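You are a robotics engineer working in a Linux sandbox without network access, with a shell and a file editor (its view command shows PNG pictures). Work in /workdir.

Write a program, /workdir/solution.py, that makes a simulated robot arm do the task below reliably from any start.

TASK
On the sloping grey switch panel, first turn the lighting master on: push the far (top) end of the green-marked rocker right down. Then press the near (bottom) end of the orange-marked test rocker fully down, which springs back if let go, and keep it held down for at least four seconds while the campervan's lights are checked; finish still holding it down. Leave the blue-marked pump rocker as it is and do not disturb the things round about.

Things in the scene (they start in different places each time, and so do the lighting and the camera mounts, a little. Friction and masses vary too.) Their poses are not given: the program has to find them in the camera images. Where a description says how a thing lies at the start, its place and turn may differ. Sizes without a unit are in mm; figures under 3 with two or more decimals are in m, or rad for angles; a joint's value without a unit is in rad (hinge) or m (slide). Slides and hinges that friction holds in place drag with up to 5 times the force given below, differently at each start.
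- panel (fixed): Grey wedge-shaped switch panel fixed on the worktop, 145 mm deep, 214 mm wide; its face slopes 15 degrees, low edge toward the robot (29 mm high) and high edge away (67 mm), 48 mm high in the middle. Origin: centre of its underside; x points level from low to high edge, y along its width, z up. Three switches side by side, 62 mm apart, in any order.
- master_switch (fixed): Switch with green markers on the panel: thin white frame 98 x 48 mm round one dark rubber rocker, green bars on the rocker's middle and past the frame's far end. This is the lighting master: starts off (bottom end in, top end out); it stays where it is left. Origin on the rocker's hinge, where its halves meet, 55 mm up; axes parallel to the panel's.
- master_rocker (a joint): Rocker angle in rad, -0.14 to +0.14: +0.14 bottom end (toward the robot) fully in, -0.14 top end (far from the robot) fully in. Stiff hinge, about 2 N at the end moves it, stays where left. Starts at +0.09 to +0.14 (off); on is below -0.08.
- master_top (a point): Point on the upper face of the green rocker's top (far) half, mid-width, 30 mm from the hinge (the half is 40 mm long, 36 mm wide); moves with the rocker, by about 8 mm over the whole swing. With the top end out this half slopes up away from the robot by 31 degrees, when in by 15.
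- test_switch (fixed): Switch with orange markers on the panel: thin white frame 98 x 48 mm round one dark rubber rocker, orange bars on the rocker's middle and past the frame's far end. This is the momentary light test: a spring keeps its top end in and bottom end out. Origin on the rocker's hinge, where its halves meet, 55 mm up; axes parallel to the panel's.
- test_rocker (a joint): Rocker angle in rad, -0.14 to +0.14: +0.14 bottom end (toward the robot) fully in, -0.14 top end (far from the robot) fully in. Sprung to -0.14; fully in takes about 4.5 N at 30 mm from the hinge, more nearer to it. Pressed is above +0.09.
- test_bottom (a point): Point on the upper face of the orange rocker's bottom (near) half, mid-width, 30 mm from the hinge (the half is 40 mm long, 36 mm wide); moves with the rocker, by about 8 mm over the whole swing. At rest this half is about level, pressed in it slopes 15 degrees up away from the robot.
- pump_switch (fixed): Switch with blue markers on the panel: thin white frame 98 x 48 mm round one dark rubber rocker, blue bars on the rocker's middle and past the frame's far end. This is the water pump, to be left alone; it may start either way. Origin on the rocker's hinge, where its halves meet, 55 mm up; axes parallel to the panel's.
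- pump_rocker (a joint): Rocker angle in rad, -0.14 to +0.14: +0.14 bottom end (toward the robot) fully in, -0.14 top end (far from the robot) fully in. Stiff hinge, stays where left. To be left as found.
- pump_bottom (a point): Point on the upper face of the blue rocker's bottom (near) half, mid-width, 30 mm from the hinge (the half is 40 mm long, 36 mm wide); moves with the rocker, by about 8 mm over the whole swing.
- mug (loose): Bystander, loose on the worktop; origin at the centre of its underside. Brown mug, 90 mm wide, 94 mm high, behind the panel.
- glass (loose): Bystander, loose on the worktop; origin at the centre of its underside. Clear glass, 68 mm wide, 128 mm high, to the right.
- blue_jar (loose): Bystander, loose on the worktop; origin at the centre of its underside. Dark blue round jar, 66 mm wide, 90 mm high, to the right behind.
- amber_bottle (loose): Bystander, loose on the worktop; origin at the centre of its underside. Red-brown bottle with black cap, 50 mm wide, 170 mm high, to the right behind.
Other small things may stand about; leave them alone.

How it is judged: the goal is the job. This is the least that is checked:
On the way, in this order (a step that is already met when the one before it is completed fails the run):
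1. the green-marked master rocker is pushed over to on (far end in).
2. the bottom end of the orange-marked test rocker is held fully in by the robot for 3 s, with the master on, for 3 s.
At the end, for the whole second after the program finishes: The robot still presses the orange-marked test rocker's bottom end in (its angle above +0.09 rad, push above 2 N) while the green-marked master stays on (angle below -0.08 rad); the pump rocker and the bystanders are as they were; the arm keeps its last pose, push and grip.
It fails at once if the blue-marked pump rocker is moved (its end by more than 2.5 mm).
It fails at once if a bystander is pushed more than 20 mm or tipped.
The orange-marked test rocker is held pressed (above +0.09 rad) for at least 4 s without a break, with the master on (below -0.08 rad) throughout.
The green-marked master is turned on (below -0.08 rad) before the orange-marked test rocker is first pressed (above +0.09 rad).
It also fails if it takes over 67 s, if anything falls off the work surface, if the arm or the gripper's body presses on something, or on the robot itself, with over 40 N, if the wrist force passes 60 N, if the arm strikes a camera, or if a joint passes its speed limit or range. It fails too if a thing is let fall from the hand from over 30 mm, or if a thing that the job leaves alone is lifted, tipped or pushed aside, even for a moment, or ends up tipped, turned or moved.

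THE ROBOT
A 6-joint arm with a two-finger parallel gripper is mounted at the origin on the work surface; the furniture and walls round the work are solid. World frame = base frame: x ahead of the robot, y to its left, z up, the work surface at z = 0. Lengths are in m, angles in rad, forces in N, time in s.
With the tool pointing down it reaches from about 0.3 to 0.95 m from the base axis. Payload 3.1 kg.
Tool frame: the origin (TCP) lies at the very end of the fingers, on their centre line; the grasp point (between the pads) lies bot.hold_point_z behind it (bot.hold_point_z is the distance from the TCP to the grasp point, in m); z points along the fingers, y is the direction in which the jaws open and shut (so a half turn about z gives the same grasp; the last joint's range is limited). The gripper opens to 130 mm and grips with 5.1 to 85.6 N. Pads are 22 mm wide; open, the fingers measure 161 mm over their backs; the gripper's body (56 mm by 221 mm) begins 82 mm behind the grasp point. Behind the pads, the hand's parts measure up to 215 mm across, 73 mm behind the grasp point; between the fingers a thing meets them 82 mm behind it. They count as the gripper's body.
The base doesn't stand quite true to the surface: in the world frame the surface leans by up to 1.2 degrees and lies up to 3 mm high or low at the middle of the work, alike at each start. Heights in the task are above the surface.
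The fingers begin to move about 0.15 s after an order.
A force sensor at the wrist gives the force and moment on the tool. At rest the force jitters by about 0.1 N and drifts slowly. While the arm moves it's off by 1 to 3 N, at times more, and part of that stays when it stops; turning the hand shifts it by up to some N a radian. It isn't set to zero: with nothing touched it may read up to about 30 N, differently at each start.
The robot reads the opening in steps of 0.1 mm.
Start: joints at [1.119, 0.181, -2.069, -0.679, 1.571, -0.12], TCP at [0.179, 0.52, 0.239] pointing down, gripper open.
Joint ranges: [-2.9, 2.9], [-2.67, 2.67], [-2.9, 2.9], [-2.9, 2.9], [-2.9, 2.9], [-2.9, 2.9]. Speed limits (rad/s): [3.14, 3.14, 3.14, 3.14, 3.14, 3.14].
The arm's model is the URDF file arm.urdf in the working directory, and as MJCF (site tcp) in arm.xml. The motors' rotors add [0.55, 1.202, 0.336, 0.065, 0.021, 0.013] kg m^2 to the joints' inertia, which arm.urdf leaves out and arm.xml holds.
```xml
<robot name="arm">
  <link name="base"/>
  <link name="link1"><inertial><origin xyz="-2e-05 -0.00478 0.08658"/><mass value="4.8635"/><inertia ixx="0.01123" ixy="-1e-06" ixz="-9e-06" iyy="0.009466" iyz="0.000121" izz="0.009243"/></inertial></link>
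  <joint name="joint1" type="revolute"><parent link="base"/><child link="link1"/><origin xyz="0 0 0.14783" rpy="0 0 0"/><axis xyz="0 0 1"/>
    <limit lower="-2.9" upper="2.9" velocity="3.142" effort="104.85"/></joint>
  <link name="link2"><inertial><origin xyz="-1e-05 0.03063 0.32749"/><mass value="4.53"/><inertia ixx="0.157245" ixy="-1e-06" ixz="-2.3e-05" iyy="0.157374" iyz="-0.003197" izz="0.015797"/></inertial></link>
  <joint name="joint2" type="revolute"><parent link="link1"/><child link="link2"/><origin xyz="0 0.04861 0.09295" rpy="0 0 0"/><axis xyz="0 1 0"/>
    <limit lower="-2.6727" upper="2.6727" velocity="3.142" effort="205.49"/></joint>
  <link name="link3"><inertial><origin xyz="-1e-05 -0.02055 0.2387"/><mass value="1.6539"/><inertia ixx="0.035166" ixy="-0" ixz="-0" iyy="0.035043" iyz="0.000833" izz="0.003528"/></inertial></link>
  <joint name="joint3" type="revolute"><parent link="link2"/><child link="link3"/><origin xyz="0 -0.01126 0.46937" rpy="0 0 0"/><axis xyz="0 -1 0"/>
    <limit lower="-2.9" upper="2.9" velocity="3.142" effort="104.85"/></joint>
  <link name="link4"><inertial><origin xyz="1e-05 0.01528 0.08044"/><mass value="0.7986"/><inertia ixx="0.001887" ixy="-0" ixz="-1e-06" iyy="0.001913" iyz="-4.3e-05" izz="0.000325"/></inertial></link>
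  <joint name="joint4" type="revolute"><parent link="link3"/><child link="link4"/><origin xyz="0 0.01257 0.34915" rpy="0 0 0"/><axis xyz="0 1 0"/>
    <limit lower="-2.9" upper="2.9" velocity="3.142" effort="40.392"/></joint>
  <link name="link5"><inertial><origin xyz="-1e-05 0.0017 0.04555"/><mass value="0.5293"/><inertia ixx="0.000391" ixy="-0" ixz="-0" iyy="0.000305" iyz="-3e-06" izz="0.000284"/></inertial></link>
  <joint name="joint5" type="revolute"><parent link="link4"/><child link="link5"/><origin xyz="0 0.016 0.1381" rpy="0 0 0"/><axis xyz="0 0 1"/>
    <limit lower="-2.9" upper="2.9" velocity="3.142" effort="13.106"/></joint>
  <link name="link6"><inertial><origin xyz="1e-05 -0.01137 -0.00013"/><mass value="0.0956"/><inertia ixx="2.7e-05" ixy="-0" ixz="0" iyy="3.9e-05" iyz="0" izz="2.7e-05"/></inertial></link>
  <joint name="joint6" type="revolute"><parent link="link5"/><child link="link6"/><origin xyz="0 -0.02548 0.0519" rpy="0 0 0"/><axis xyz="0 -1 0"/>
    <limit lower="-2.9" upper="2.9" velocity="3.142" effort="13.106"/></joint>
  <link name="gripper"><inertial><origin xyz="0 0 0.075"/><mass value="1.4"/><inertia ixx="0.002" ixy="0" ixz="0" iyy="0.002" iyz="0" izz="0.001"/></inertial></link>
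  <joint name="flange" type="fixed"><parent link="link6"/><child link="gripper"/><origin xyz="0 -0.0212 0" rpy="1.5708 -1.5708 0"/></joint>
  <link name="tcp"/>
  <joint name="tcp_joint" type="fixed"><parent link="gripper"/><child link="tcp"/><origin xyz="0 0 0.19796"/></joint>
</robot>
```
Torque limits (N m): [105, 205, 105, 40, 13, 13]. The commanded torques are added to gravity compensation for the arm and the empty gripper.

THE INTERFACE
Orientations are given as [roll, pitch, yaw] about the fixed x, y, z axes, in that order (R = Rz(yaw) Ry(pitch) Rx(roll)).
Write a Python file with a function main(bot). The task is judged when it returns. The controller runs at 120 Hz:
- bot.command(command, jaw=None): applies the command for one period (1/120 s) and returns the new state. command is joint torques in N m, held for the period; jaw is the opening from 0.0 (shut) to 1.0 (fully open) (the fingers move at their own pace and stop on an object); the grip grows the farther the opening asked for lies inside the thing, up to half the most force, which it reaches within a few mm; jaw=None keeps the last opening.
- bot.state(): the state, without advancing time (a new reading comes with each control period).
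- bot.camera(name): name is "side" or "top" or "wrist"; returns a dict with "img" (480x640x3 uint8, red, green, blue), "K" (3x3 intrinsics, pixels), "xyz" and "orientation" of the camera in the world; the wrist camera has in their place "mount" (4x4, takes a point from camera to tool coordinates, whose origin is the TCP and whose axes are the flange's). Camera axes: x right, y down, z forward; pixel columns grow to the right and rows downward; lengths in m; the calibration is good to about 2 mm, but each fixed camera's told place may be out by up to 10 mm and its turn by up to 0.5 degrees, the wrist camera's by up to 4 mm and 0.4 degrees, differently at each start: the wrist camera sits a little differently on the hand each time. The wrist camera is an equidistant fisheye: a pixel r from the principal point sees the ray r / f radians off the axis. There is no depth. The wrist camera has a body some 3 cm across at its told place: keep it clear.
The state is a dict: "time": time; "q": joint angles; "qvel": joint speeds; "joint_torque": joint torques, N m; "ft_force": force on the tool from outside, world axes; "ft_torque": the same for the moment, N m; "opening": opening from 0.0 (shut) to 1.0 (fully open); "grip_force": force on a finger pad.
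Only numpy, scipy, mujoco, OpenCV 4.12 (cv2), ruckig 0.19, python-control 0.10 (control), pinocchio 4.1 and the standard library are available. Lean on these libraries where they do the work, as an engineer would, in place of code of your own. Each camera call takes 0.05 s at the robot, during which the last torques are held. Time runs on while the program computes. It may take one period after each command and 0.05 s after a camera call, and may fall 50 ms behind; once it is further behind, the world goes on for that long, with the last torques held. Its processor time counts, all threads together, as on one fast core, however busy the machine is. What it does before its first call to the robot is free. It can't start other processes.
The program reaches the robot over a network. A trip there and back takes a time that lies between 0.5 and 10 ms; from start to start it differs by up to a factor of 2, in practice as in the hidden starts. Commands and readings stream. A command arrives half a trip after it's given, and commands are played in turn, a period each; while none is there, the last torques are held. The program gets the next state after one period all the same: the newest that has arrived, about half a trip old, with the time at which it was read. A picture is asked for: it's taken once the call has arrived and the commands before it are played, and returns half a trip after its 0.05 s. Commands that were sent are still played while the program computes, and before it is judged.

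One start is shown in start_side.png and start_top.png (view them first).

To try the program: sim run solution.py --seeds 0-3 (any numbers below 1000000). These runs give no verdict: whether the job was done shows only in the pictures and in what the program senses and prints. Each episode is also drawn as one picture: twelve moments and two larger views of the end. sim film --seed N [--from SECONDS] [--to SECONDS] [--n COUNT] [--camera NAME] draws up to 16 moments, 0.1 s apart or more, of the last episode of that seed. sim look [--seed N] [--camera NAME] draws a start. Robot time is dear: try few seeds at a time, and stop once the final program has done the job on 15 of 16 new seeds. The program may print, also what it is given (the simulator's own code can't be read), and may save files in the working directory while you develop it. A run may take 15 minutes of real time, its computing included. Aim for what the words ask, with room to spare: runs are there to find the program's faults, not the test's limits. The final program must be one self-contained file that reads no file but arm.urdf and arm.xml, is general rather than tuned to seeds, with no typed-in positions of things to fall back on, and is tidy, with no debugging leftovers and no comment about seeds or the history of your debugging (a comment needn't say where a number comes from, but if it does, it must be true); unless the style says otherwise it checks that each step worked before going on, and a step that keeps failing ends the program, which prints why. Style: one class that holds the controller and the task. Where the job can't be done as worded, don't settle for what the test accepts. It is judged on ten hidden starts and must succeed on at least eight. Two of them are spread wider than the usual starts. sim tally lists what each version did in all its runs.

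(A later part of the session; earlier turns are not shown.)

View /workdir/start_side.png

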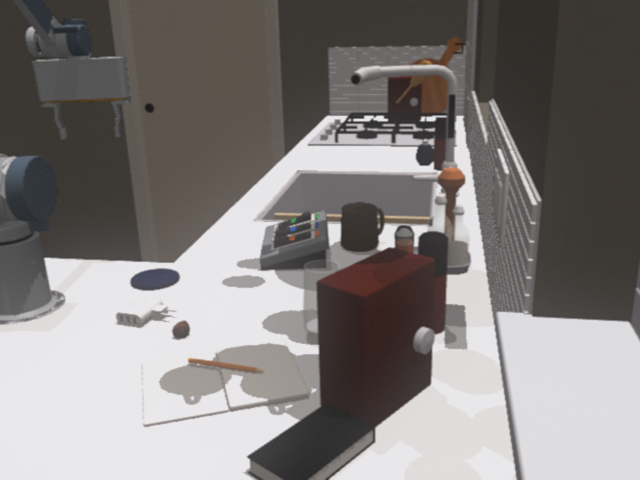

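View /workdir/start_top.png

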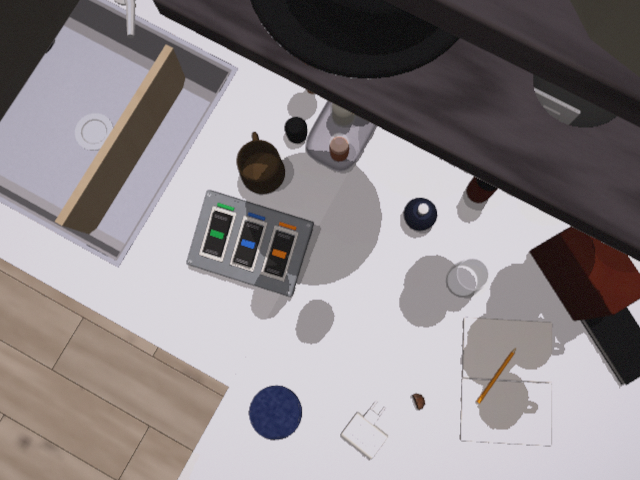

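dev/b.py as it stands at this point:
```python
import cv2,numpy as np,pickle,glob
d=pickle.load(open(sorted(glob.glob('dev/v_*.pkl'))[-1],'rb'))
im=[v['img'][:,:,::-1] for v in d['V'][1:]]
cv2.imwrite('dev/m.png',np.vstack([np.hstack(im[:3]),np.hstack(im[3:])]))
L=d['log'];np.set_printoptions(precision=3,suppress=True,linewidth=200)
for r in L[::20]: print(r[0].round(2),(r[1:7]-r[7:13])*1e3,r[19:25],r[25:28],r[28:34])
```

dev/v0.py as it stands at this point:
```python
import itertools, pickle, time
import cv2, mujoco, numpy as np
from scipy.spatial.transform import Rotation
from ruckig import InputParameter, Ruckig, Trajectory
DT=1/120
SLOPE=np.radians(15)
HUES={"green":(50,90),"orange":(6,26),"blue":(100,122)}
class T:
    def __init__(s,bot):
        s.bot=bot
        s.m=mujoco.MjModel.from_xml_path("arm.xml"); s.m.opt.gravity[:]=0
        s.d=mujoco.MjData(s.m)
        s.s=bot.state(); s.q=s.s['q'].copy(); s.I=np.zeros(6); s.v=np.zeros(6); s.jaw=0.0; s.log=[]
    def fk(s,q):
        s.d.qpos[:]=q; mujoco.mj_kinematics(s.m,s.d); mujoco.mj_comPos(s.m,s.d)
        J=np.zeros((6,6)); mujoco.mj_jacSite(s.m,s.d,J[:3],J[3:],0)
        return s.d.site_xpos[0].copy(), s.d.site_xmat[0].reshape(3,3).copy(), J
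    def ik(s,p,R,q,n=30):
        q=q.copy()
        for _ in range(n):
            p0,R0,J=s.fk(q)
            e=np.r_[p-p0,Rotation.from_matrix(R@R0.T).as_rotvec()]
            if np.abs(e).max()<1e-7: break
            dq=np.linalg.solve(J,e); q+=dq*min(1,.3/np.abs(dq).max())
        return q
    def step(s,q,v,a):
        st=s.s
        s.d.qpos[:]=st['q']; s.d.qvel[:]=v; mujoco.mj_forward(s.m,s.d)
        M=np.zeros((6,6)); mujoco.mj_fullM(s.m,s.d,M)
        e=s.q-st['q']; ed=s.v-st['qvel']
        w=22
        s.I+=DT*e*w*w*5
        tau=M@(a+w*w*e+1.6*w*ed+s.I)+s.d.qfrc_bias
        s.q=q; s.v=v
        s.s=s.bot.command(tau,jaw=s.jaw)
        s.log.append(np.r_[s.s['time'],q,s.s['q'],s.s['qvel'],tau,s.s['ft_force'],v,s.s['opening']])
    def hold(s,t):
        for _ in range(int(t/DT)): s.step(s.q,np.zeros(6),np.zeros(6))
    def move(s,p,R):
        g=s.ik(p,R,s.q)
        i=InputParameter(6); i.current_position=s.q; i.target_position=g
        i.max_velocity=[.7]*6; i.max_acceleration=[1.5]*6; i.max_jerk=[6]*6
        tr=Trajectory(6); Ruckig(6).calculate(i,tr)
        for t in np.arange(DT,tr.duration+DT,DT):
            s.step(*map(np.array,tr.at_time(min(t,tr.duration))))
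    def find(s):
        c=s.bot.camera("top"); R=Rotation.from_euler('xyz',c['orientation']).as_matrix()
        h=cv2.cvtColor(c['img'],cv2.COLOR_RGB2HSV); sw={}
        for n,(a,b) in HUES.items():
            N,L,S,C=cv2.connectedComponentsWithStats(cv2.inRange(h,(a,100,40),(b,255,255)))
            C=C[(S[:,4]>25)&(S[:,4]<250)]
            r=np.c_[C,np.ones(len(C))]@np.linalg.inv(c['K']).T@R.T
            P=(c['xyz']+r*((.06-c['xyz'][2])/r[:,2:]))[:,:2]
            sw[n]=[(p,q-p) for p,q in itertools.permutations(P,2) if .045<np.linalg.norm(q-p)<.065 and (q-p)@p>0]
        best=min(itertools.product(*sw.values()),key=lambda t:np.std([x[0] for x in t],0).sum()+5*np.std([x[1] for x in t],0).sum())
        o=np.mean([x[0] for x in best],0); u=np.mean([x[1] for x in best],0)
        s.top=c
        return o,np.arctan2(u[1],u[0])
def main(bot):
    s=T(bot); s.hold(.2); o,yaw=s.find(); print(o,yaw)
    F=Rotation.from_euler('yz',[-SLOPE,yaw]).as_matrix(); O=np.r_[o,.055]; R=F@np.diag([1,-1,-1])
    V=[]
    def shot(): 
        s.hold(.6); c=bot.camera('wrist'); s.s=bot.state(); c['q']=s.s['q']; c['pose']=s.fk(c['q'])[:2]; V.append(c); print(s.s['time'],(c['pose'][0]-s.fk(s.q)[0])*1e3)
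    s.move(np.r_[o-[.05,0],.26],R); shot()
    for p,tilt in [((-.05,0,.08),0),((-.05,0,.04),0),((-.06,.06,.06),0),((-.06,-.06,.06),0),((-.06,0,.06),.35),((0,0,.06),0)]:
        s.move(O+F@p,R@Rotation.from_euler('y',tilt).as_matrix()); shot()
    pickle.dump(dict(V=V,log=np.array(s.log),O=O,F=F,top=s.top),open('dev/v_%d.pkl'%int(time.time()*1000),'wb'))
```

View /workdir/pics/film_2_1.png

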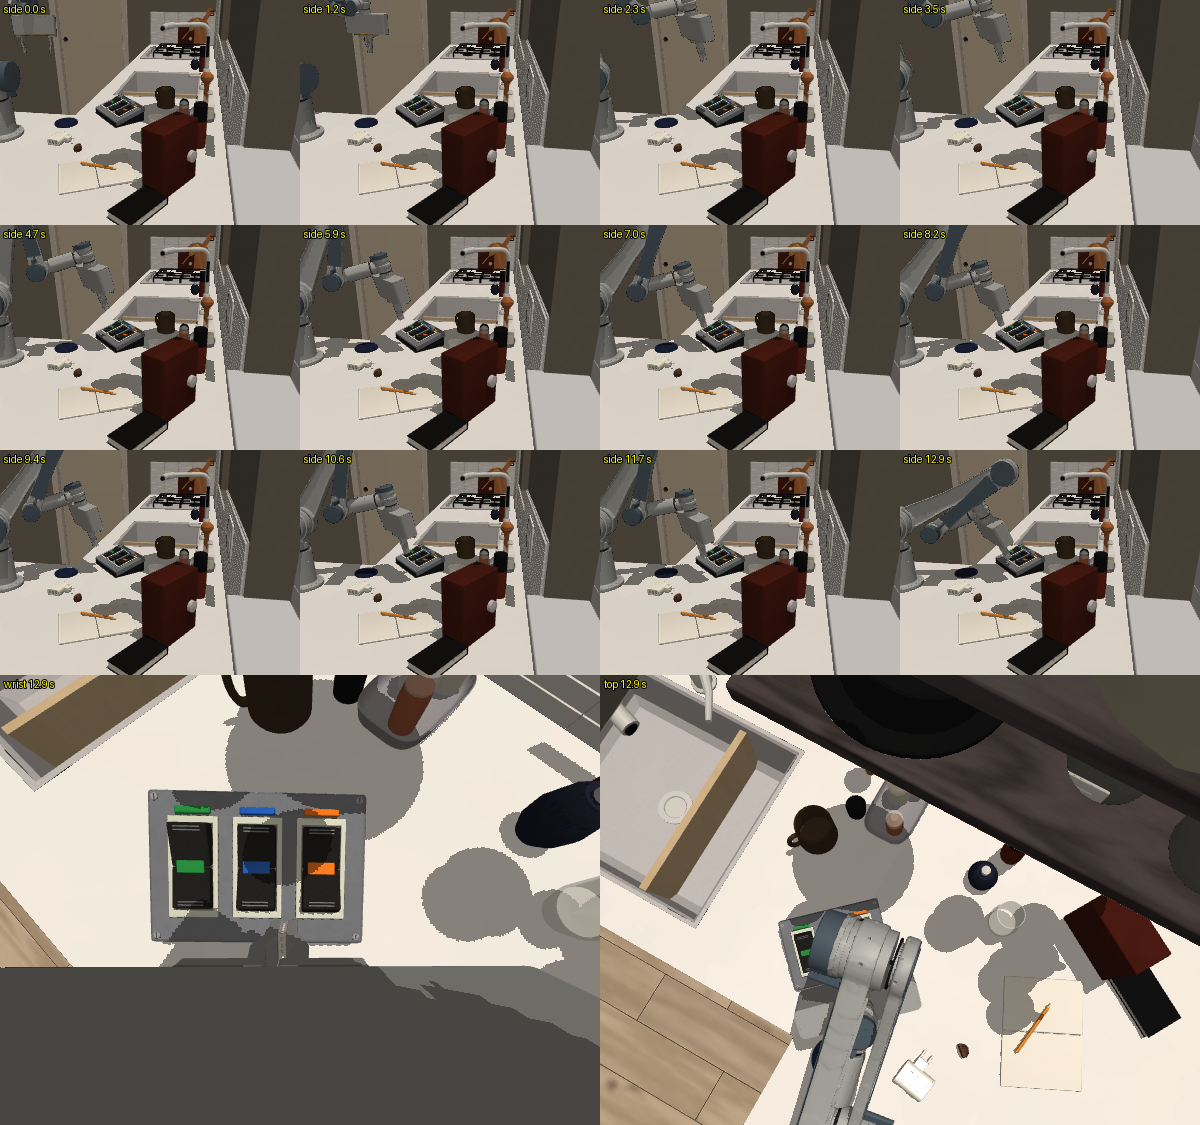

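```bash
cd /workdir; cat > dev/c.py <<'E'
import sys;sys.path.insert(0,'dev')
from v0 import *
np.set_printoptions(precision=2,suppress=True)
class B:
    def state(s): return dict(q=np.array([1.119, 0.181, -2.069, -0.679, 1.571, -0.12]))
s=T(B())
for o,yaw in (([.481,.023],.24),([.43,.0],0),([.43,.0],-.6),([.62,.1],-.5)):
  F=Rotation.from_euler('yz',[-SLOPE,yaw]).as_matrix(); O=np.r_[o,.055]; R=F@np.diag([1,-1,-1])
  for p,tilt in [((-.06,0,.06),.35),((-.06,-.06,.06),0),((-.06,0,.06),-.26),((-.03,0,.03),0),((-.03,0,.03),-.26)]:
    print(o,p,tilt,s.ik(O+F@p,R@Rotation.from_euler('y',tilt).as_matrix(),s.q))
E
python dev/c.py
```

```text
[0.481, 0.023] (-0.06, 0, 0.06) 0.35 [-0.1   1.07 -3.07 -3.07  1.77 -0.43]
[0.481, 0.023] (-0.06, -0.06, 0.06) 0 [-0.36  0.58 -2.79 -2.02  1.72 -0.59]
[0.481, 0.023] (-0.06, 0, 0.06) -0.26 [-0.15  0.33 -2.63 -1.39  1.57 -0.39]
[0.481, 0.023] (-0.03, 0, 0.03) 0 [-0.17  0.7  -2.76 -2.13  1.68 -0.4 ]
[0.481, 0.023] (-0.03, 0, 0.03) -0.26 [-0.12  0.44 -2.56 -1.43  1.57 -0.36]
[0.43, 0.0] (-0.06, 0, 0.06) 0.35 [ 0.21  0.48 -3.07 -2.46  1.54 -0.1 ]
[0.43, 0.0] (-0.06, -0.06, 0.06) 0 [-0.42  1.12 -3.13 -2.92  1.68 -0.41]
[0.43, 0.0] (-0.06, 0, 0.06) -0.26 [-0.19  0.29 -2.78 -1.5   1.57 -0.19]
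[0.43, 0.0] (-0.03, 0, 0.03) 0 [-0.2   1.87 -3.33 -3.89  1.62 -0.19]
[0.43, 0.0] (-0.03, 0, 0.03) -0.26 [-0.17  0.42 -2.7  -1.55  1.57 -0.17]
[0.43, 0.0] (-0.06, 0, 0.06) 0.35 [ 0.24  1.66 -3.13 -3.66  1.14  0.7 ]
[0.43, 0.0] (-0.06, -0.06, 0.06) 0 [-0.13  1.1  -3.16 -2.93  1.45  0.45]
[0.43, 0.0] (-0.06, 0, 0.06) -0.26 [-0.07  0.3  -2.74 -1.47  1.57  0.53]
[0.43, 0.0] (-0.03, 0, 0.03) 0 [-0.03  0.77 -2.87 -2.29  1.43  0.56]
[0.43, 0.0] (-0.03, 0, 0.03) -0.26 [-0.11  0.42 -2.68 -1.53  1.57  0.49]
[0.62, 0.1] (-0.06, 0, 0.06) 0.35 [ 0.3   0.82 -2.44 -2.14  1.15  0.7 ]
[0.62, 0.1] (-0.06, -0.06, 0.06) 0 [ 0.1   0.56 -2.45 -1.66  1.42  0.58]
[0.62, 0.1] (-0.06, 0, 0.06) -0.26 [ 0.12  0.49 -2.19 -1.11  1.57  0.62]
[0.62, 0.1] (-0.03, 0, 0.03) 0 [ 0.15  0.65 -2.27 -1.56  1.41  0.63]
[0.62, 0.1] (-0.03, 0, 0.03) -0.26 [ 0.09  0.57 -2.12 -1.12  1.57  0.59]
```

```bash
cd /workdir; python - <<'E'
s=open('dev/v0.py').read()
s=s.replace("R=F@np.diag([1,-1,-1])","Z=Rotation.from_euler('z',yaw).as_matrix(); R=Z@np.diag([1,-1,-1])")
s=s.replace("[((-.05,0,.08),0),((-.05,0,.04),0),((-.06,.06,.06),0),((-.06,-.06,.06),0),((-.06,0,.06),.35),((0,0,.06),0)]","[((-.04,0,.08),0),((-.04,0,.03),0),((-.04,.06,.04),0),((-.04,-.06,.04),0),((.02,0,.06),0),((.02,0,.12),0)]").replace("O+F@p","O+Z@p")
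open('dev/v0.py','w').write(s)
E
sim run dev/v0.py --seeds 2; python dev/b.py
```

View /workdir/dev/m.png

```text
seed 2: ran (15.15 s, 0.16 s of it while the program computed)
  peaks (forces smoothed over 0.04 s; joint_speed as a share of its limit): {'wrist_N': 2.56, 'joint_speed': 0.24}
  printed:
    [0.51420943 0.05022436] -0.13693670325794408
    3.425 [-0.00909484 -0.47168329  0.01437187]
    5.5 [ 0.27320658 -0.08134812  0.20199453]
    7.1833 [ 0.22353026 -0.08088619  0.18420323]
    8.7083 [-0.03101982 -0.11061425 -0.04534967]
    10.4667 [-0.04016452 -0.6536496   0.07755358]
    12.1583 [-0.17523172 -0.07968724 -0.12135922]
    13.85 [-0.38434488 -0.32322591 -0.10744888]
seed 2 drawn, picture: /workdir/pics/film_3_2.png
1 run
0.01 [ 0.015  0.061 -0.06   0.057  0.025  0.004] [ 0.021  0.081 -0.05   0.011  0.     0.001] [ -0.152  -2.617 -10.197] [0. 0. 0. 0. 0. 0.]
0.18 [ 0.015  0.04  -0.04   0.04   0.204  0.005] [ 0.069  0.259 -0.097  0.035  0.013 -0.   ] [ -0.211  -3.046 -10.309] [0. 0. 0. 0. 0. 0.]
0.55 [-2.584 -2.574 -2.852  1.826 -0.226  2.849] [-3.087 -7.243 -3.004  0.494 -0.228  0.058] [-0.059 -2.273 -9.896] [-0.06  -0.059 -0.053  0.021 -0.001  0.06 ]
0.72 [-1.895 -3.515 -4.241  5.423 -0.98  18.692] [-4.556 -5.273 -3.896  1.084 -0.352  0.232] [-0.711 -2.    -9.28 ] [-0.275 -0.098 -0.069  0.021 -0.001  0.107]
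0.88 [-0.427 -1.077  0.087  7.344 -1.098 27.842] [-5.216 -5.09  -3.645  1.3   -0.416  0.382] [-0.129 -2.446 -8.883] [-0.525 -0.098 -0.069  0.021 -0.001  0.107]
1.05 [-0.362 -0.203  0.221  1.777 -1.06  14.028] [-3.93  -5.435 -3.842  1.242 -0.349  0.39 ] [-0.31  -2.664 -9.528] [-0.683 -0.098 -0.069  0.021 -0.001  0.107]
1.22 [ 0.039 -0.006  0.054 -0.111  0.892  1.282] [-3.109 -5.535 -3.859  1.244 -0.263  0.362] [-0.957 -3.518 -9.635] [-0.7   -0.098 -0.069  0.021 -0.001  0.107]
1.38 [ 0.589  0.041 -0.004 -0.241  0.809 -2.958] [-3.027 -5.48  -3.943  1.266 -0.253  0.342] [ -0.001  -3.289 -11.085] [-0.7   -0.098 -0.069  0.021 -0.001  0.107]
1.55 [-0.95   0.018  0.022 -0.149  0.873 -2.256] [-3.309 -5.407 -3.938  1.266 -0.251  0.337] [  0.317  -2.227 -10.45 ] [-0.7   -0.098 -0.069  0.021 -0.001  0.107]
1.72 [-1.005  0.024  0.039 -0.107  0.607 -0.665] [-3.303 -5.348 -3.921  1.254 -0.244  0.339] [  0.045  -3.306 -10.808] [-0.7   -0.098 -0.069  0.021 -0.001  0.107]
1.88 [ 0.214  0.034  0.043 -0.094  0.513  0.128] [-3.003 -5.286 -3.865  1.252 -0.217  0.341] [-0.025 -2.998 -8.822] [-0.7   -0.098 -0.069  0.021 -0.001  0.107]
2.05 [-0.019  0.047  0.027 -0.116  0.413  0.251] [-3.144 -5.283 -3.911  1.259 -0.221  0.342] [-0.012 -3.453 -9.493] [-0.7   -0.098 -0.069  0.021 -0.001  0.107]
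2.22 [ 1.665  0.053  0.034 -0.114  0.929  0.076] [-1.66  -5.231 -3.922  1.269 -0.12   0.342] [ -0.081  -3.304 -10.364] [-0.62  -0.098 -0.069  0.021 -0.001  0.107]
2.38 [-0.667  0.033  0.033 -0.11   6.026 -0.195] [-0.775 -5.183 -3.927  1.278  0.133  0.338] [-1.501 -4.041 -9.831] [-0.392 -0.098 -0.069  0.021 -0.001  0.107]
2.55 [-0.163  0.077  0.053 -0.141  5.927 -0.178] [-0.357 -4.469 -3.947  1.297  0.258  0.334] [-1.149 -4.043 -9.374] [-0.145 -0.094 -0.069  0.021 -0.001  0.1  ]
2.72 [ 0.15   0.145  0.121 -0.043  5.753 -2.575] [-1.538 -3.927 -3.39   1.166  0.274  0.298] [-1.217 -3.203 -9.889] [-0.008 -0.008 -0.008  0.008 -0.001  0.008]
2.88 [-1.07   0.14   0.114 -0.013  0.852 -4.222] [-2.011 -4.655 -3.612  1.206  0.201  0.281] [-0.974 -2.954 -9.781] [0. 0. 0. 0. 0. 0.]
3.05 [ 0.72   0.153  0.131 -0.024  0.09  -4.224] [-1.474 -4.417 -3.663  1.226  0.231  0.256] [-0.938 -3.302 -9.604] [0. 0. 0. 0. 0. 0.]
3.22 [ 0.977  0.148  0.12  -0.018  0.079 -4.219] [-1.429 -4.281 -3.573  1.209  0.237  0.232] [-1.001 -3.153 -9.687] [0. 0. 0. 0. 0. 0.]
3.43 [ 0.975  0.15   0.114 -0.018  0.077 -4.225] [-0.87  -4.132 -3.629  1.225  0.274  0.209] [-0.739 -3.063 -9.775] [ 0.  0. -0. -0.  0.  0.]
3.6 [ 2.187  4.863  0.562 -5.23  -2.279 -2.974] [-0.275  9.741 -4.993  1.268  0.286  0.198] [-1.086 -2.927 -7.651] [ 0.009  0.092 -0.092 -0.092  0.     0.009]
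3.77 [  3.751   5.097  -5.767 -35.865  -6.646  -1.435] [ 1.719  6.769 -3.652 -1.895  0.28   0.194] [ -2.225  -2.291 -10.096] [ 0.009  0.273 -0.171 -0.325  0.     0.009]
3.93 [  2.636   2.185  -5.052 -25.766  -7.395   0.106] [ 1.976  5.035 -3.679 -1.848  0.182  0.201] [-0.452 -2.666 -9.801] [ 0.009  0.312 -0.171 -0.566  0.     0.009]
4.1 [ 0.836  0.867 -1.05  -6.422 -7.401  1.646] [ 1.831  5.473 -3.769 -1.638  0.053  0.216] [-0.708 -3.315 -9.832] [ 0.009  0.312 -0.171 -0.68   0.     0.009]
4.27 [ 0.407  0.45   0.604  0.438 -7.392  3.18 ] [ 1.894  5.446 -3.724 -1.5   -0.059  0.238] [-0.072 -2.798 -9.556] [ 0.009  0.312 -0.171 -0.626  0.     0.009]
4.43 [ 0.375  0.247  1.064  2.778 -7.396  4.725] [ 1.948  5.095 -3.829 -1.259 -0.178  0.271] [-0.767 -3.075 -9.603] [ 0.009  0.303 -0.171 -0.415  0.     0.009]
4.6 [ 0.341  0.111  0.999  3.241 -7.398  6.252] [ 2.001  2.016 -2.627 -1.514 -0.3    0.311] [ -0.733  -3.074 -10.327] [ 0.009  0.165 -0.139 -0.165  0.     0.009]
4.77 [ 0.172 -0.172  0.865  3.38  -3.31   5.543] [ 1.907  3.885 -2.697 -1.336 -0.285  0.321] [ -0.89   -2.693 -10.08 ] [ 0.009  0.014 -0.014 -0.014  0.     0.009]
4.93 [-0.032 -0.246  0.918  3.337 -0.163 -1.224] [ 1.812  5.11  -3.083 -1.098 -0.274  0.297] [-0.705 -3.066 -9.627] [0. 0. 0. 0. 0. 0.]
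5.1 [-0.026 -0.25   0.919  3.332  0.369 -2.58 ] [ 1.915  4.804 -2.926 -0.987 -0.267  0.284] [-0.655 -3.002 -9.718] [0. 0. 0. 0. 0. 0.]
5.27 [-0.022 -0.245  0.923  3.333  0.368 -2.58 ] [ 1.874  4.834 -2.778 -0.852 -0.264  0.27 ] [-0.657 -3.044 -9.817] [0. 0. 0. 0. 0. 0.]
5.43 [-0.028 -0.247  0.918  3.335  0.366 -2.58 ] [ 1.897  4.835 -2.632 -0.729 -0.256  0.256] [-0.731 -2.811 -9.557] [0. 0. 0. 0. 0. 0.]
5.66 [-0.036  0.106 -0.759 -0.559  0.368 -2.581] [ 1.745  7.733 -3.847 -0.798 -0.255  0.24 ] [-0.76  -3.003 -9.149] [-0.     0.075 -0.057 -0.075  0.    -0.   ]
5.82 [-0.039  0.697 -2.003 -9.107  0.367 -2.58 ] [ 1.785  6.851 -3.27  -1.535 -0.246  0.226] [-0.974 -2.95  -9.561] [-0.     0.225 -0.065 -0.29   0.    -0.   ]
5.99 [-0.029  0.536 -0.759 -4.234  0.373 -2.578] [ 1.909  5.502 -3.16  -1.519 -0.242  0.212] [-0.923 -2.945 -9.804] [-0.     0.243 -0.065 -0.398  0.    -0.   ]
6.16 [-0.024  0.182  0.265  0.075  0.366 -2.578] [ 1.982  5.351 -3.338 -1.3   -0.237  0.197] [-0.624 -2.695 -9.463] [-0.     0.241 -0.065 -0.339  0.    -0.   ]
6.32 [-0.02   0.064  0.667  2.067  0.361 -2.579] [ 2.26   2.799 -3.021 -1.326 -0.225  0.183] [ -0.575  -2.85  -10.158] [-0.     0.129 -0.065 -0.13   0.    -0.   ]
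6.49 [-0.024 -0.221  0.532  2.534  0.366 -2.581] [ 1.988  4.59  -2.744 -1.262 -0.23   0.169] [-1.105 -3.003 -9.612] [-0.     0.005 -0.005 -0.005  0.    -0.   ]
6.66 [-0.031 -0.273  0.59   2.515  0.364 -2.58 ] [ 2.024  5.119 -2.927 -1.107 -0.22   0.154] [-1.06  -3.109 -9.57 ] [0. 0. 0. 0. 0. 0.]
6.82 [-0.026 -0.271  0.592  2.519  0.364 -2.58 ] [ 2.094  4.875 -2.791 -1.018 -0.211  0.14 ] [-1.145 -3.092 -9.526] [0. 0. 0. 0. 0. 0.]
6.99 [-0.03  -0.265  0.592  2.513  0.365 -2.583] [ 2.036  4.906 -2.74  -0.903 -0.21   0.126] [-1.156 -3.047 -9.461] [0. 0. 0. 0. 0. 0.]
7.21 [-0.019 -0.286  0.604  2.529  0.376 -2.563] [ 2.275  4.416 -2.476 -0.83  -0.188  0.113] [-0.924 -3.144 -9.618] [ 0.002 -0.002  0.002  0.002  0.     0.002]
7.38 [ 0.988 -2.761  7.029  9.309  0.449  4.455] [ 3.481 -1.453  3.642 -1.196 -0.1    0.213] [-1.594 -3.146 -9.891] [ 0.11  -0.018  0.085  0.098  0.     0.11 ]
7.54 [-0.744 -5.809  9.424 29.572  6.207 25.381] [ 2.835 -6.496  3.083  0.715  0.026  0.424] [-0.78  -3.078 -9.92 ] [ 0.265 -0.018  0.097  0.127  0.     0.265]
7.71 [-2.89  -3.789  5.593 29.332  0.729 20.402] [-0.6   -4.988  3.243  1.443 -0.275  0.466] [-1.354 -0.72  -9.876] [ 0.257 -0.018  0.097  0.127  0.     0.257]
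7.88 [ 0.446 -0.804  1.545  8.271  0.8    1.789] [ 0.792 -5.261  2.895  1.213 -0.117  0.377] [-1.2   -2.791 -9.676] [ 0.093 -0.018  0.079  0.087  0.     0.093]
8.04 [ -0.129   0.012  -0.273  -0.259   0.847 -11.617] [ 1.618 -4.808  2.834  1.237 -0.054  0.294] [-0.73  -2.743 -9.467] [ 0. -0.  0.  0.  0.  0.]
8.21 [ -0.203   0.065  -0.33   -0.929   0.866 -12.389] [ 1.809 -5.272  2.947  1.192 -0.03   0.235] [-0.857 -3.032 -9.718] [0. 0. 0. 0. 0. 0.]
8.38 [ -0.212   0.06   -0.329  -0.922   0.859 -12.39 ] [ 1.743 -5.203  2.894  1.158 -0.019  0.166] [-0.969 -2.933 -9.669] [0. 0. 0. 0. 0. 0.]
8.54 [ -0.206   0.062  -0.329  -0.926   0.859 -12.386] [ 1.695 -5.222  2.767  1.138 -0.011  0.096] [-0.839 -2.916 -9.519] [0. 0. 0. 0. 0. 0.]
8.76 [ -0.332  -0.06   -0.455  -1.061   0.854 -12.512] [ 0.97  -6.431  2.446  1.002 -0.046  0.021] [-0.81  -2.889 -9.762] [-0.007 -0.007 -0.007 -0.007 -0.    -0.007]
8.93 [ -4.874  -0.571  -8.859  -8.691   0.731 -22.552] [-5.007 -5.24  -4.027  1.272 -0.419 -0.195] [-0.477 -1.436 -9.62 ] [-0.141 -0.031 -0.092 -0.057 -0.    -0.141]
9.09 [ -2.614   0.318  -8.804 -18.494   0.801 -43.581] [-4.236 -5.292 -3.253  0.05  -0.354 -0.502] [-1.158 -2.915 -9.855] [-0.368 -0.031 -0.096 -0.057 -0.    -0.368]
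9.26 [ -0.619   1.479  -5.86  -27.538   0.866 -32.322] [-2.757 -5.426 -3.09  -1.509 -0.247 -0.589] [ -0.548  -2.654 -10.641] [-0.454 -0.031 -0.096 -0.057 -0.    -0.454]
9.43 [  1.014   0.889  -2.424 -13.633   0.882  -8.946] [-1.208 -5.359 -3.318 -1.243 -0.14  -0.53 ] [-0.528 -2.734 -9.12 ] [-0.373 -0.031 -0.096 -0.057 -0.    -0.373]
9.59 [-0.658  0.18  -0.169 -1.972  6.826 10.787] [-0.63  -5.32  -3.028 -1.228  0.09  -0.388] [-0.948 -4.087 -9.863] [-0.147 -0.031 -0.093 -0.057 -0.    -0.147]
9.76 [-0.441 -0.004  0.275  0.632  6.774 19.378] [-1.431 -4.355 -2.74  -1.152  0.152 -0.281] [-1.143 -3.305 -9.491] [-0.009 -0.009 -0.009 -0.009 -0.    -0.009]
9.93 [-1.647 -0.019  0.388  1.053  1.135 19.274] [-2.314 -5.116 -2.877 -1.194  0.015 -0.179] [-0.502 -1.889 -9.729] [0. 0. 0. 0. 0. 0.]
10.09 [ 0.825  0.003  0.413  1.04   1.143 19.27 ] [-1.69  -5.017 -2.867 -1.126  0.144 -0.072] [-0.665 -3.183 -9.62 ] [0. 0. 0. 0. 0. 0.]
10.26 [ 0.809  0.011  0.429  1.039  1.132 19.268] [-1.329 -5.049 -2.723 -1.102  0.184  0.035] [-0.867 -3.037 -9.753] [0. 0. 0. 0. 0. 0.]
10.48 [ 0.814  0.01   0.425  1.035  1.14  19.267] [-0.768 -4.769 -2.674 -1.038  0.237  0.143] [ -0.764  -3.076 -10.087] [0. 0. 0. 0. 0. 0.]
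10.64 [ 5.155  2.596  5.786  6.395 -3.618 24.621] [ 3.521 -0.063  2.645 -0.757  0.349  0.336] [-0.62  -3.194 -9.927] [0.091 0.023 0.092 0.092 0.    0.091]
10.81 [ 2.028  4.481 14.321 32.645 -6.666 23.016] [2.114 6.222 4.747 1.734 0.248 0.409] [-1.495 -3.158 -9.161] [0.163 0.023 0.309 0.282 0.    0.163]
10.98 [  1.285   1.145   6.239  18.643 -10.576   9.688] [2.561 4.893 3.709 1.436 0.019 0.406] [-0.622 -2.825 -9.383] [0.163 0.023 0.403 0.333 0.    0.163]
11.14 [ 0.752  0.295  1.397  4.017 -8.707 -0.106] [ 2.302  5.513  2.563  1.481 -0.106  0.382] [-0.618 -2.846 -9.925] [0.163 0.023 0.331 0.298 0.    0.163]
11.31 [  0.36    0.175  -0.304  -1.243 -11.814  -3.337] [ 0.747  5.676  2.215  1.311 -0.394  0.344] [-0.564 -2.727 -9.106] [0.11  0.023 0.116 0.116 0.    0.11 ]
11.48 [ 0.047  0.163 -0.588 -2.068 -4.433 -7.168] [ 1.611  4.821  3.18   1.138 -0.307  0.291] [-1.091 -3.197 -9.521] [0.003 0.003 0.003 0.003 0.    0.003]
11.64 [-0.164  0.122 -0.578 -2.043 -0.048 -7.597] [ 1.903  5.343  3.106  1.094 -0.269  0.255] [-0.953 -2.656 -9.855] [0. 0. 0. 0. 0. 0.]
11.81 [-0.167  0.121 -0.582 -2.044  0.719 -7.594] [ 1.849  5.442  3.016  1.021 -0.263  0.213] [-0.757 -3.206 -9.84 ] [0. 0. 0. 0. 0. 0.]
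11.98 [-0.166  0.122 -0.583 -2.04   0.716 -7.598] [ 1.668  5.665  2.867  0.963 -0.265  0.17 ] [-0.594 -3.051 -9.625] [0. 0. 0. 0. 0. 0.]
12.19 [-0.165  0.09  -0.541 -2.011  0.722 -7.597] [ 1.645  4.688  3.172  0.789 -0.257  0.128] [-1.026 -2.787 -9.683] [-0.    -0.003  0.003  0.003  0.    -0.   ]
12.36 [-0.295 -6.223 -0.435  5.833  0.717 -7.6  ] [  2.142 -11.073   4.025   0.674  -0.268   0.086] [ -0.84  -2.54 -11.01] [-0.    -0.119  0.082  0.12   0.    -0.   ]
12.52 [-0.573 -4.576  1.271 14.102  0.718 -7.597] [ 1.687 -5.601  3.059  1.683 -0.271  0.044] [-0.368 -3.61  -9.568] [-0.    -0.207  0.088  0.332  0.    -0.   ]
12.69 [-0.574 -0.965  1.018  5.743  0.716 -7.599] [ 1.292 -5.51   3.568  1.438 -0.279  0.001] [-0.855 -3.3   -9.363] [-0.    -0.207  0.088  0.399  0.    -0.   ]
12.86 [-0.576  0.016  0.441  1.233  0.714 -7.599] [ 0.872 -5.327  3.787  1.234 -0.294 -0.041] [-1.008 -2.234 -9.746] [-0.    -0.203  0.088  0.299  0.    -0.   ]
13.02 [-0.586  0.352 -0.258 -1.672  0.707 -7.603] [ 0.54  -2.383  2.636  1.418 -0.295 -0.082] [-0.982 -2.795 -8.521] [-0.    -0.083  0.07   0.083  0.    -0.   ]
13.19 [-0.57   0.316 -0.597 -2.697  0.716 -7.599] [ 0.203 -4.994  3.224  1.176 -0.313 -0.125] [-0.919 -3.212 -9.857] [0. 0. 0. 0. 0. 0.]
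13.36 [-0.574  0.309 -0.59  -2.695  0.717 -7.6  ] [-0.006 -4.763  3.341  1.044 -0.312 -0.167] [-0.914 -3.106 -9.432] [0. 0. 0. 0. 0. 0.]
13.52 [-0.568  0.31  -0.589 -2.694  2.441 -7.587] [-0.366 -4.416  3.297  0.944 -0.271 -0.21 ] [-0.851 -3.042 -9.56 ] [0. 0. 0. 0. 0. 0.]
13.69 [-0.571  0.307 -0.587 -2.701  2.612 -7.6  ] [-0.528 -4.33   3.212  0.836 -0.245 -0.252] [-1.054 -3.066 -9.595] [0. 0. 0. 0. 0. 0.]
```

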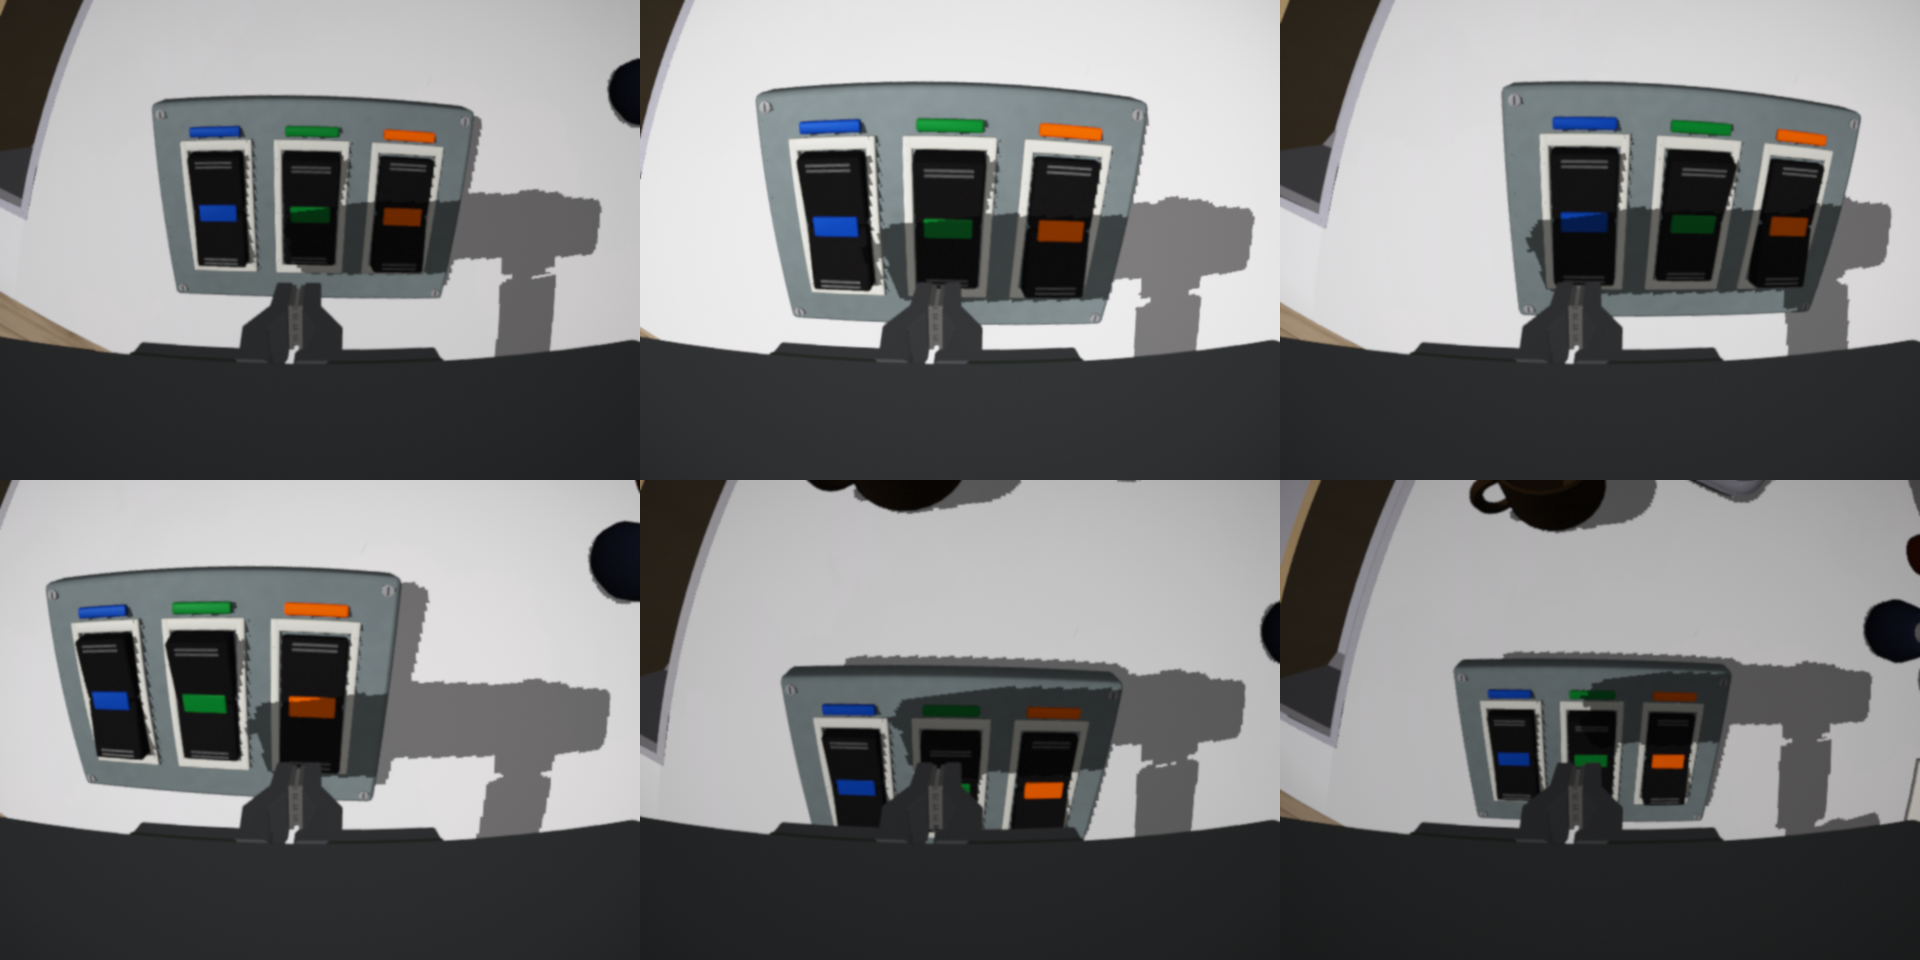

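```bash
cd /workdir; cat > dev/d.py <<'E'
import cv2,numpy as np,pickle,glob
from scipy.optimize import least_squares
from scipy.spatial.transform import Rotation as Ro
np.set_printoptions(precision=2,suppress=True,linewidth=200)
d=pickle.load(open(sorted(glob.glob('dev/v_*.pkl'))[-1],'rb'))
HUES={"green":(50,90),"orange":(4,26),"blue":(100,122)}
def ray(K,uv):
    x=(np.array(uv)-K[:2,2])/K[0,0]; r=np.linalg.norm(x); return np.r_[x/r*np.sin(r),np.cos(r)]
obs=[]
for i,v in enumerate(d['V'][:5]):
    h=cv2.cvtColor(v['img'],cv2.COLOR_RGB2HSV)
    p,R=v['pose'];M=v['mount']
    for n,(a,b) in HUES.items():
        N,L,S,C=cv2.connectedComponentsWithStats(cv2.inRange(h,(a,130,25),(b,255,255)))
        for k in range(1,N):
            if S[k,4]<40: continue
            r=R@M[:3,:3]@ray(v['K'],C[k]);c=p+R@M[:3,3]
            P=c+r*(.06-c[2])/r[2]; l=d['F'].T@(P-d['O'])
            if abs(l[1])<.09 and -.02<l[0]<.08:
                print(i,n,C[k],S[k],l*1e3,np.median(h[L==k],0)); obs.append((i,n,int(l[0]>.03),c,r))
Ps={}
for n in HUES:
  for f in (0,1):
    o=[x for x in obs if x[1:3]==(n,f)]
    A=sum(np.eye(3)-np.outer(x[4],x[4]) for x in o);b=sum((np.eye(3)-np.outer(x[4],x[4]))@x[3] for x in o)
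    P=np.linalg.solve(A,b);print(n,f,P*1e3,d['F'].T@(P-d['O'])*1e3,np.array([np.linalg.norm(np.cross(P-x[3],x[4]))*1e3 for x in o]))
v=d['V'][1];M=v['mount'];print(M[:3,3]*1e3)
for uv in [(277,284),(320,284)]:
    r=M[:3,:3]@ray(v['K'],uv);print((M[:3,3]-r*M[2,3]/r[2])*1e3)
cv2.imwrite('dev/m.png',cv2.resize((255*(d['V'][2]['img'][80:380,120:520,::-1]/255)**.6).astype('uint8'),None,fx=3.5,fy=3.5,interpolation=cv2.INTER_CUBIC))
L=d['log']
for j in range(6):
    m=abs(L[:,28+j])>.015; 
    if m.sum()>5: print(j,np.linalg.lstsq(np.c_[np.sign(L[m,28+j]),L[m,28+j],np.ones(m.sum())],L[m,19+j],rcond=None)[0])
print(L[-200:,13:19].std(0)*1e3, L[-50:,13:19].std(0)*1e3)
E
python dev/d.py
```

View /workdir/dev/m.png

```text
0 green [305.79 128.24] [289 125  36   7 229] [42.58 -7.58 -6.23] [ 68. 220.  88.]
0 green [304.94 184.65] [291 178  29  14 387] [-9.77 -6.33  7.79] [ 68. 237.  78.]
0 orange [371.87 130.6 ] [354 127  37   9 265] [ 40.7  -70.46  -5.73] [ 11. 255. 166.]
0 orange [368.19 185.75] [354 178  30  16 425] [-10.83 -67.22   8.08] [ 11. 255. 105.]
0 blue [241.24 128.08] [224 125  35   7 239] [44.4  54.42 -6.72] [111. 220. 121.]
0 blue [241.94 183.97] [228 177  29  15 421] [-8.12 54.88  7.35] [111. 231. 113.]
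1 green [311.72 131.1 ] [285 126  55  11 541] [42.55 -7.46 -6.22] [ 68. 221. 114.]
1 green [309.4  213.93] [289 206  41  17 677] [-9.13 -5.72  7.62] [ 68. 228.  48.]
1 orange [408.84 135.64] [383 129  52  14 557] [ 40.79 -70.12  -5.75] [ 12. 255. 209.]
1 orange [401.87 216.47] [382 207  41  20 767] [-10.63 -66.63   8.02] [ 11. 255. 107.]
1 blue [214.74 131.25] [189 126  52  12 530] [44.26 55.53 -6.68] [110. 217. 157.]
1 blue [217.74 212.87] [198 203  40  20 749] [-7.83 55.12  7.28] [110. 233. 154.]
2 green [310.28 125.14] [277 119  67  14 844] [42.59 -7.45 -6.24] [ 68. 219. 144.]
2 green [307.29 228.22] [ 283  218   50   21 1012] [-9.15 -5.62  7.63] [ 68. 223.  62.]
2 orange [430.  131.5] [399 123  63  18 843] [ 40.82 -69.91  -5.76] [ 13. 255. 239.]
2 orange [419.96 230.85] [ 396  219   49   25 1118] [-10.51 -65.98   7.99] [ 12. 255. 134.]
2 blue [190.16 126.18] [159 119  63  15 790] [44.37 55.9  -6.71] [110.  212.5 196. ]
2 blue [195.34 226.1 ] [ 172  215   48   23 1051] [-7.55 55.07  7.2 ] [110. 231. 188.]
3 green [420.62 127.41] [391 120  61  16 714] [42.42 -8.21 -6.19] [ 68. 234. 120.]
3 green [412.54 223.9 ] [390 214  47  20 846] [-9.45 -4.47  7.71] [ 68. 226.  53.]
3 orange [520.77 137.14] [496 129  51  17 598] [ 40.71 -70.89  -5.73] [ 12. 255. 220.]
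3 orange [507.93 226.12] [488 215  41  23 810] [-10.71 -64.77   8.05] [ 11. 255. 115.]
3 blue [305.16 122.92] [272 117  66  13 824] [44.11 54.54 -6.64] [110.  227.5 165. ]
3 blue [303.51 221.48] [ 279  211   50   22 1056] [-7.64 56.29  7.22] [111. 236.  76.]
4 green [201.74 127.51] [172 122  60  12 700] [42.73 -6.54 -6.27] [ 68. 204. 134.]
4 green [204.27 223.09] [181 213  47  21 887] [-8.97 -7.2   7.58] [ 68. 236. 118.]
4 orange [316.04 129.46] [284 122  65  16 853] [ 40.99 -69.28  -5.81] [ 13. 255. 228.]
4 orange [311.49 226.56] [ 287  215   50   25 1107] [-10.14 -67.72   7.89] [ 11. 255. 119.]
4 blue [102.54 131.15] [ 78 125  50  14 553] [44.52 57.11 -6.75] [110. 210. 172.]
4 blue [110.47 220.03] [ 91 210  40  21 776] [-7.29 53.85  7.13] [110. 230. 166.]
green 0 [501.78  46.15  54.94] [-11.37  -5.74   2.98] [0.44 0.23 0.25 0.29 0.21]
green 1 [555.32  36.98  62.94] [43.14 -7.51 -3.34] [0.16 0.01 0.   0.18 0.17]
orange 0 [491.91 -15.08  54.44] [-12.88 -67.73   2.87] [0.27 0.13 0.27 0.29 0.3 ]
orange 1 [545.09 -24.26  62.33] [ 41.27 -69.57  -3.47] [0.58 0.01 0.32 0.1  0.34]
blue 0 [512.06 107.26  55.85] [-9.36 56.21  3.39] [0.53 0.14 0.21 0.24 0.31]
blue 1 [565.37  97.79  64.91] [45.24 54.1  -1.86] [0.63 0.13 0.16 0.38 0.19]
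[  67.78   10.84 -177.35]
[ 6.72 -8.51  0.  ]
[ 6.78 12.03  0.  ]
0 [ 2.02  1.61 -0.05]
1 [ 4.43  5.55 -0.24]
2 [ 2.89  3.72 -0.29]
3 [0.7  1.91 0.17]
5 [0.18 0.99 0.04]
[  1.19  96.73  40.5  162.76   3.7    0.72] [0.77 0.76 0.84 0.74 6.2  0.81]
```

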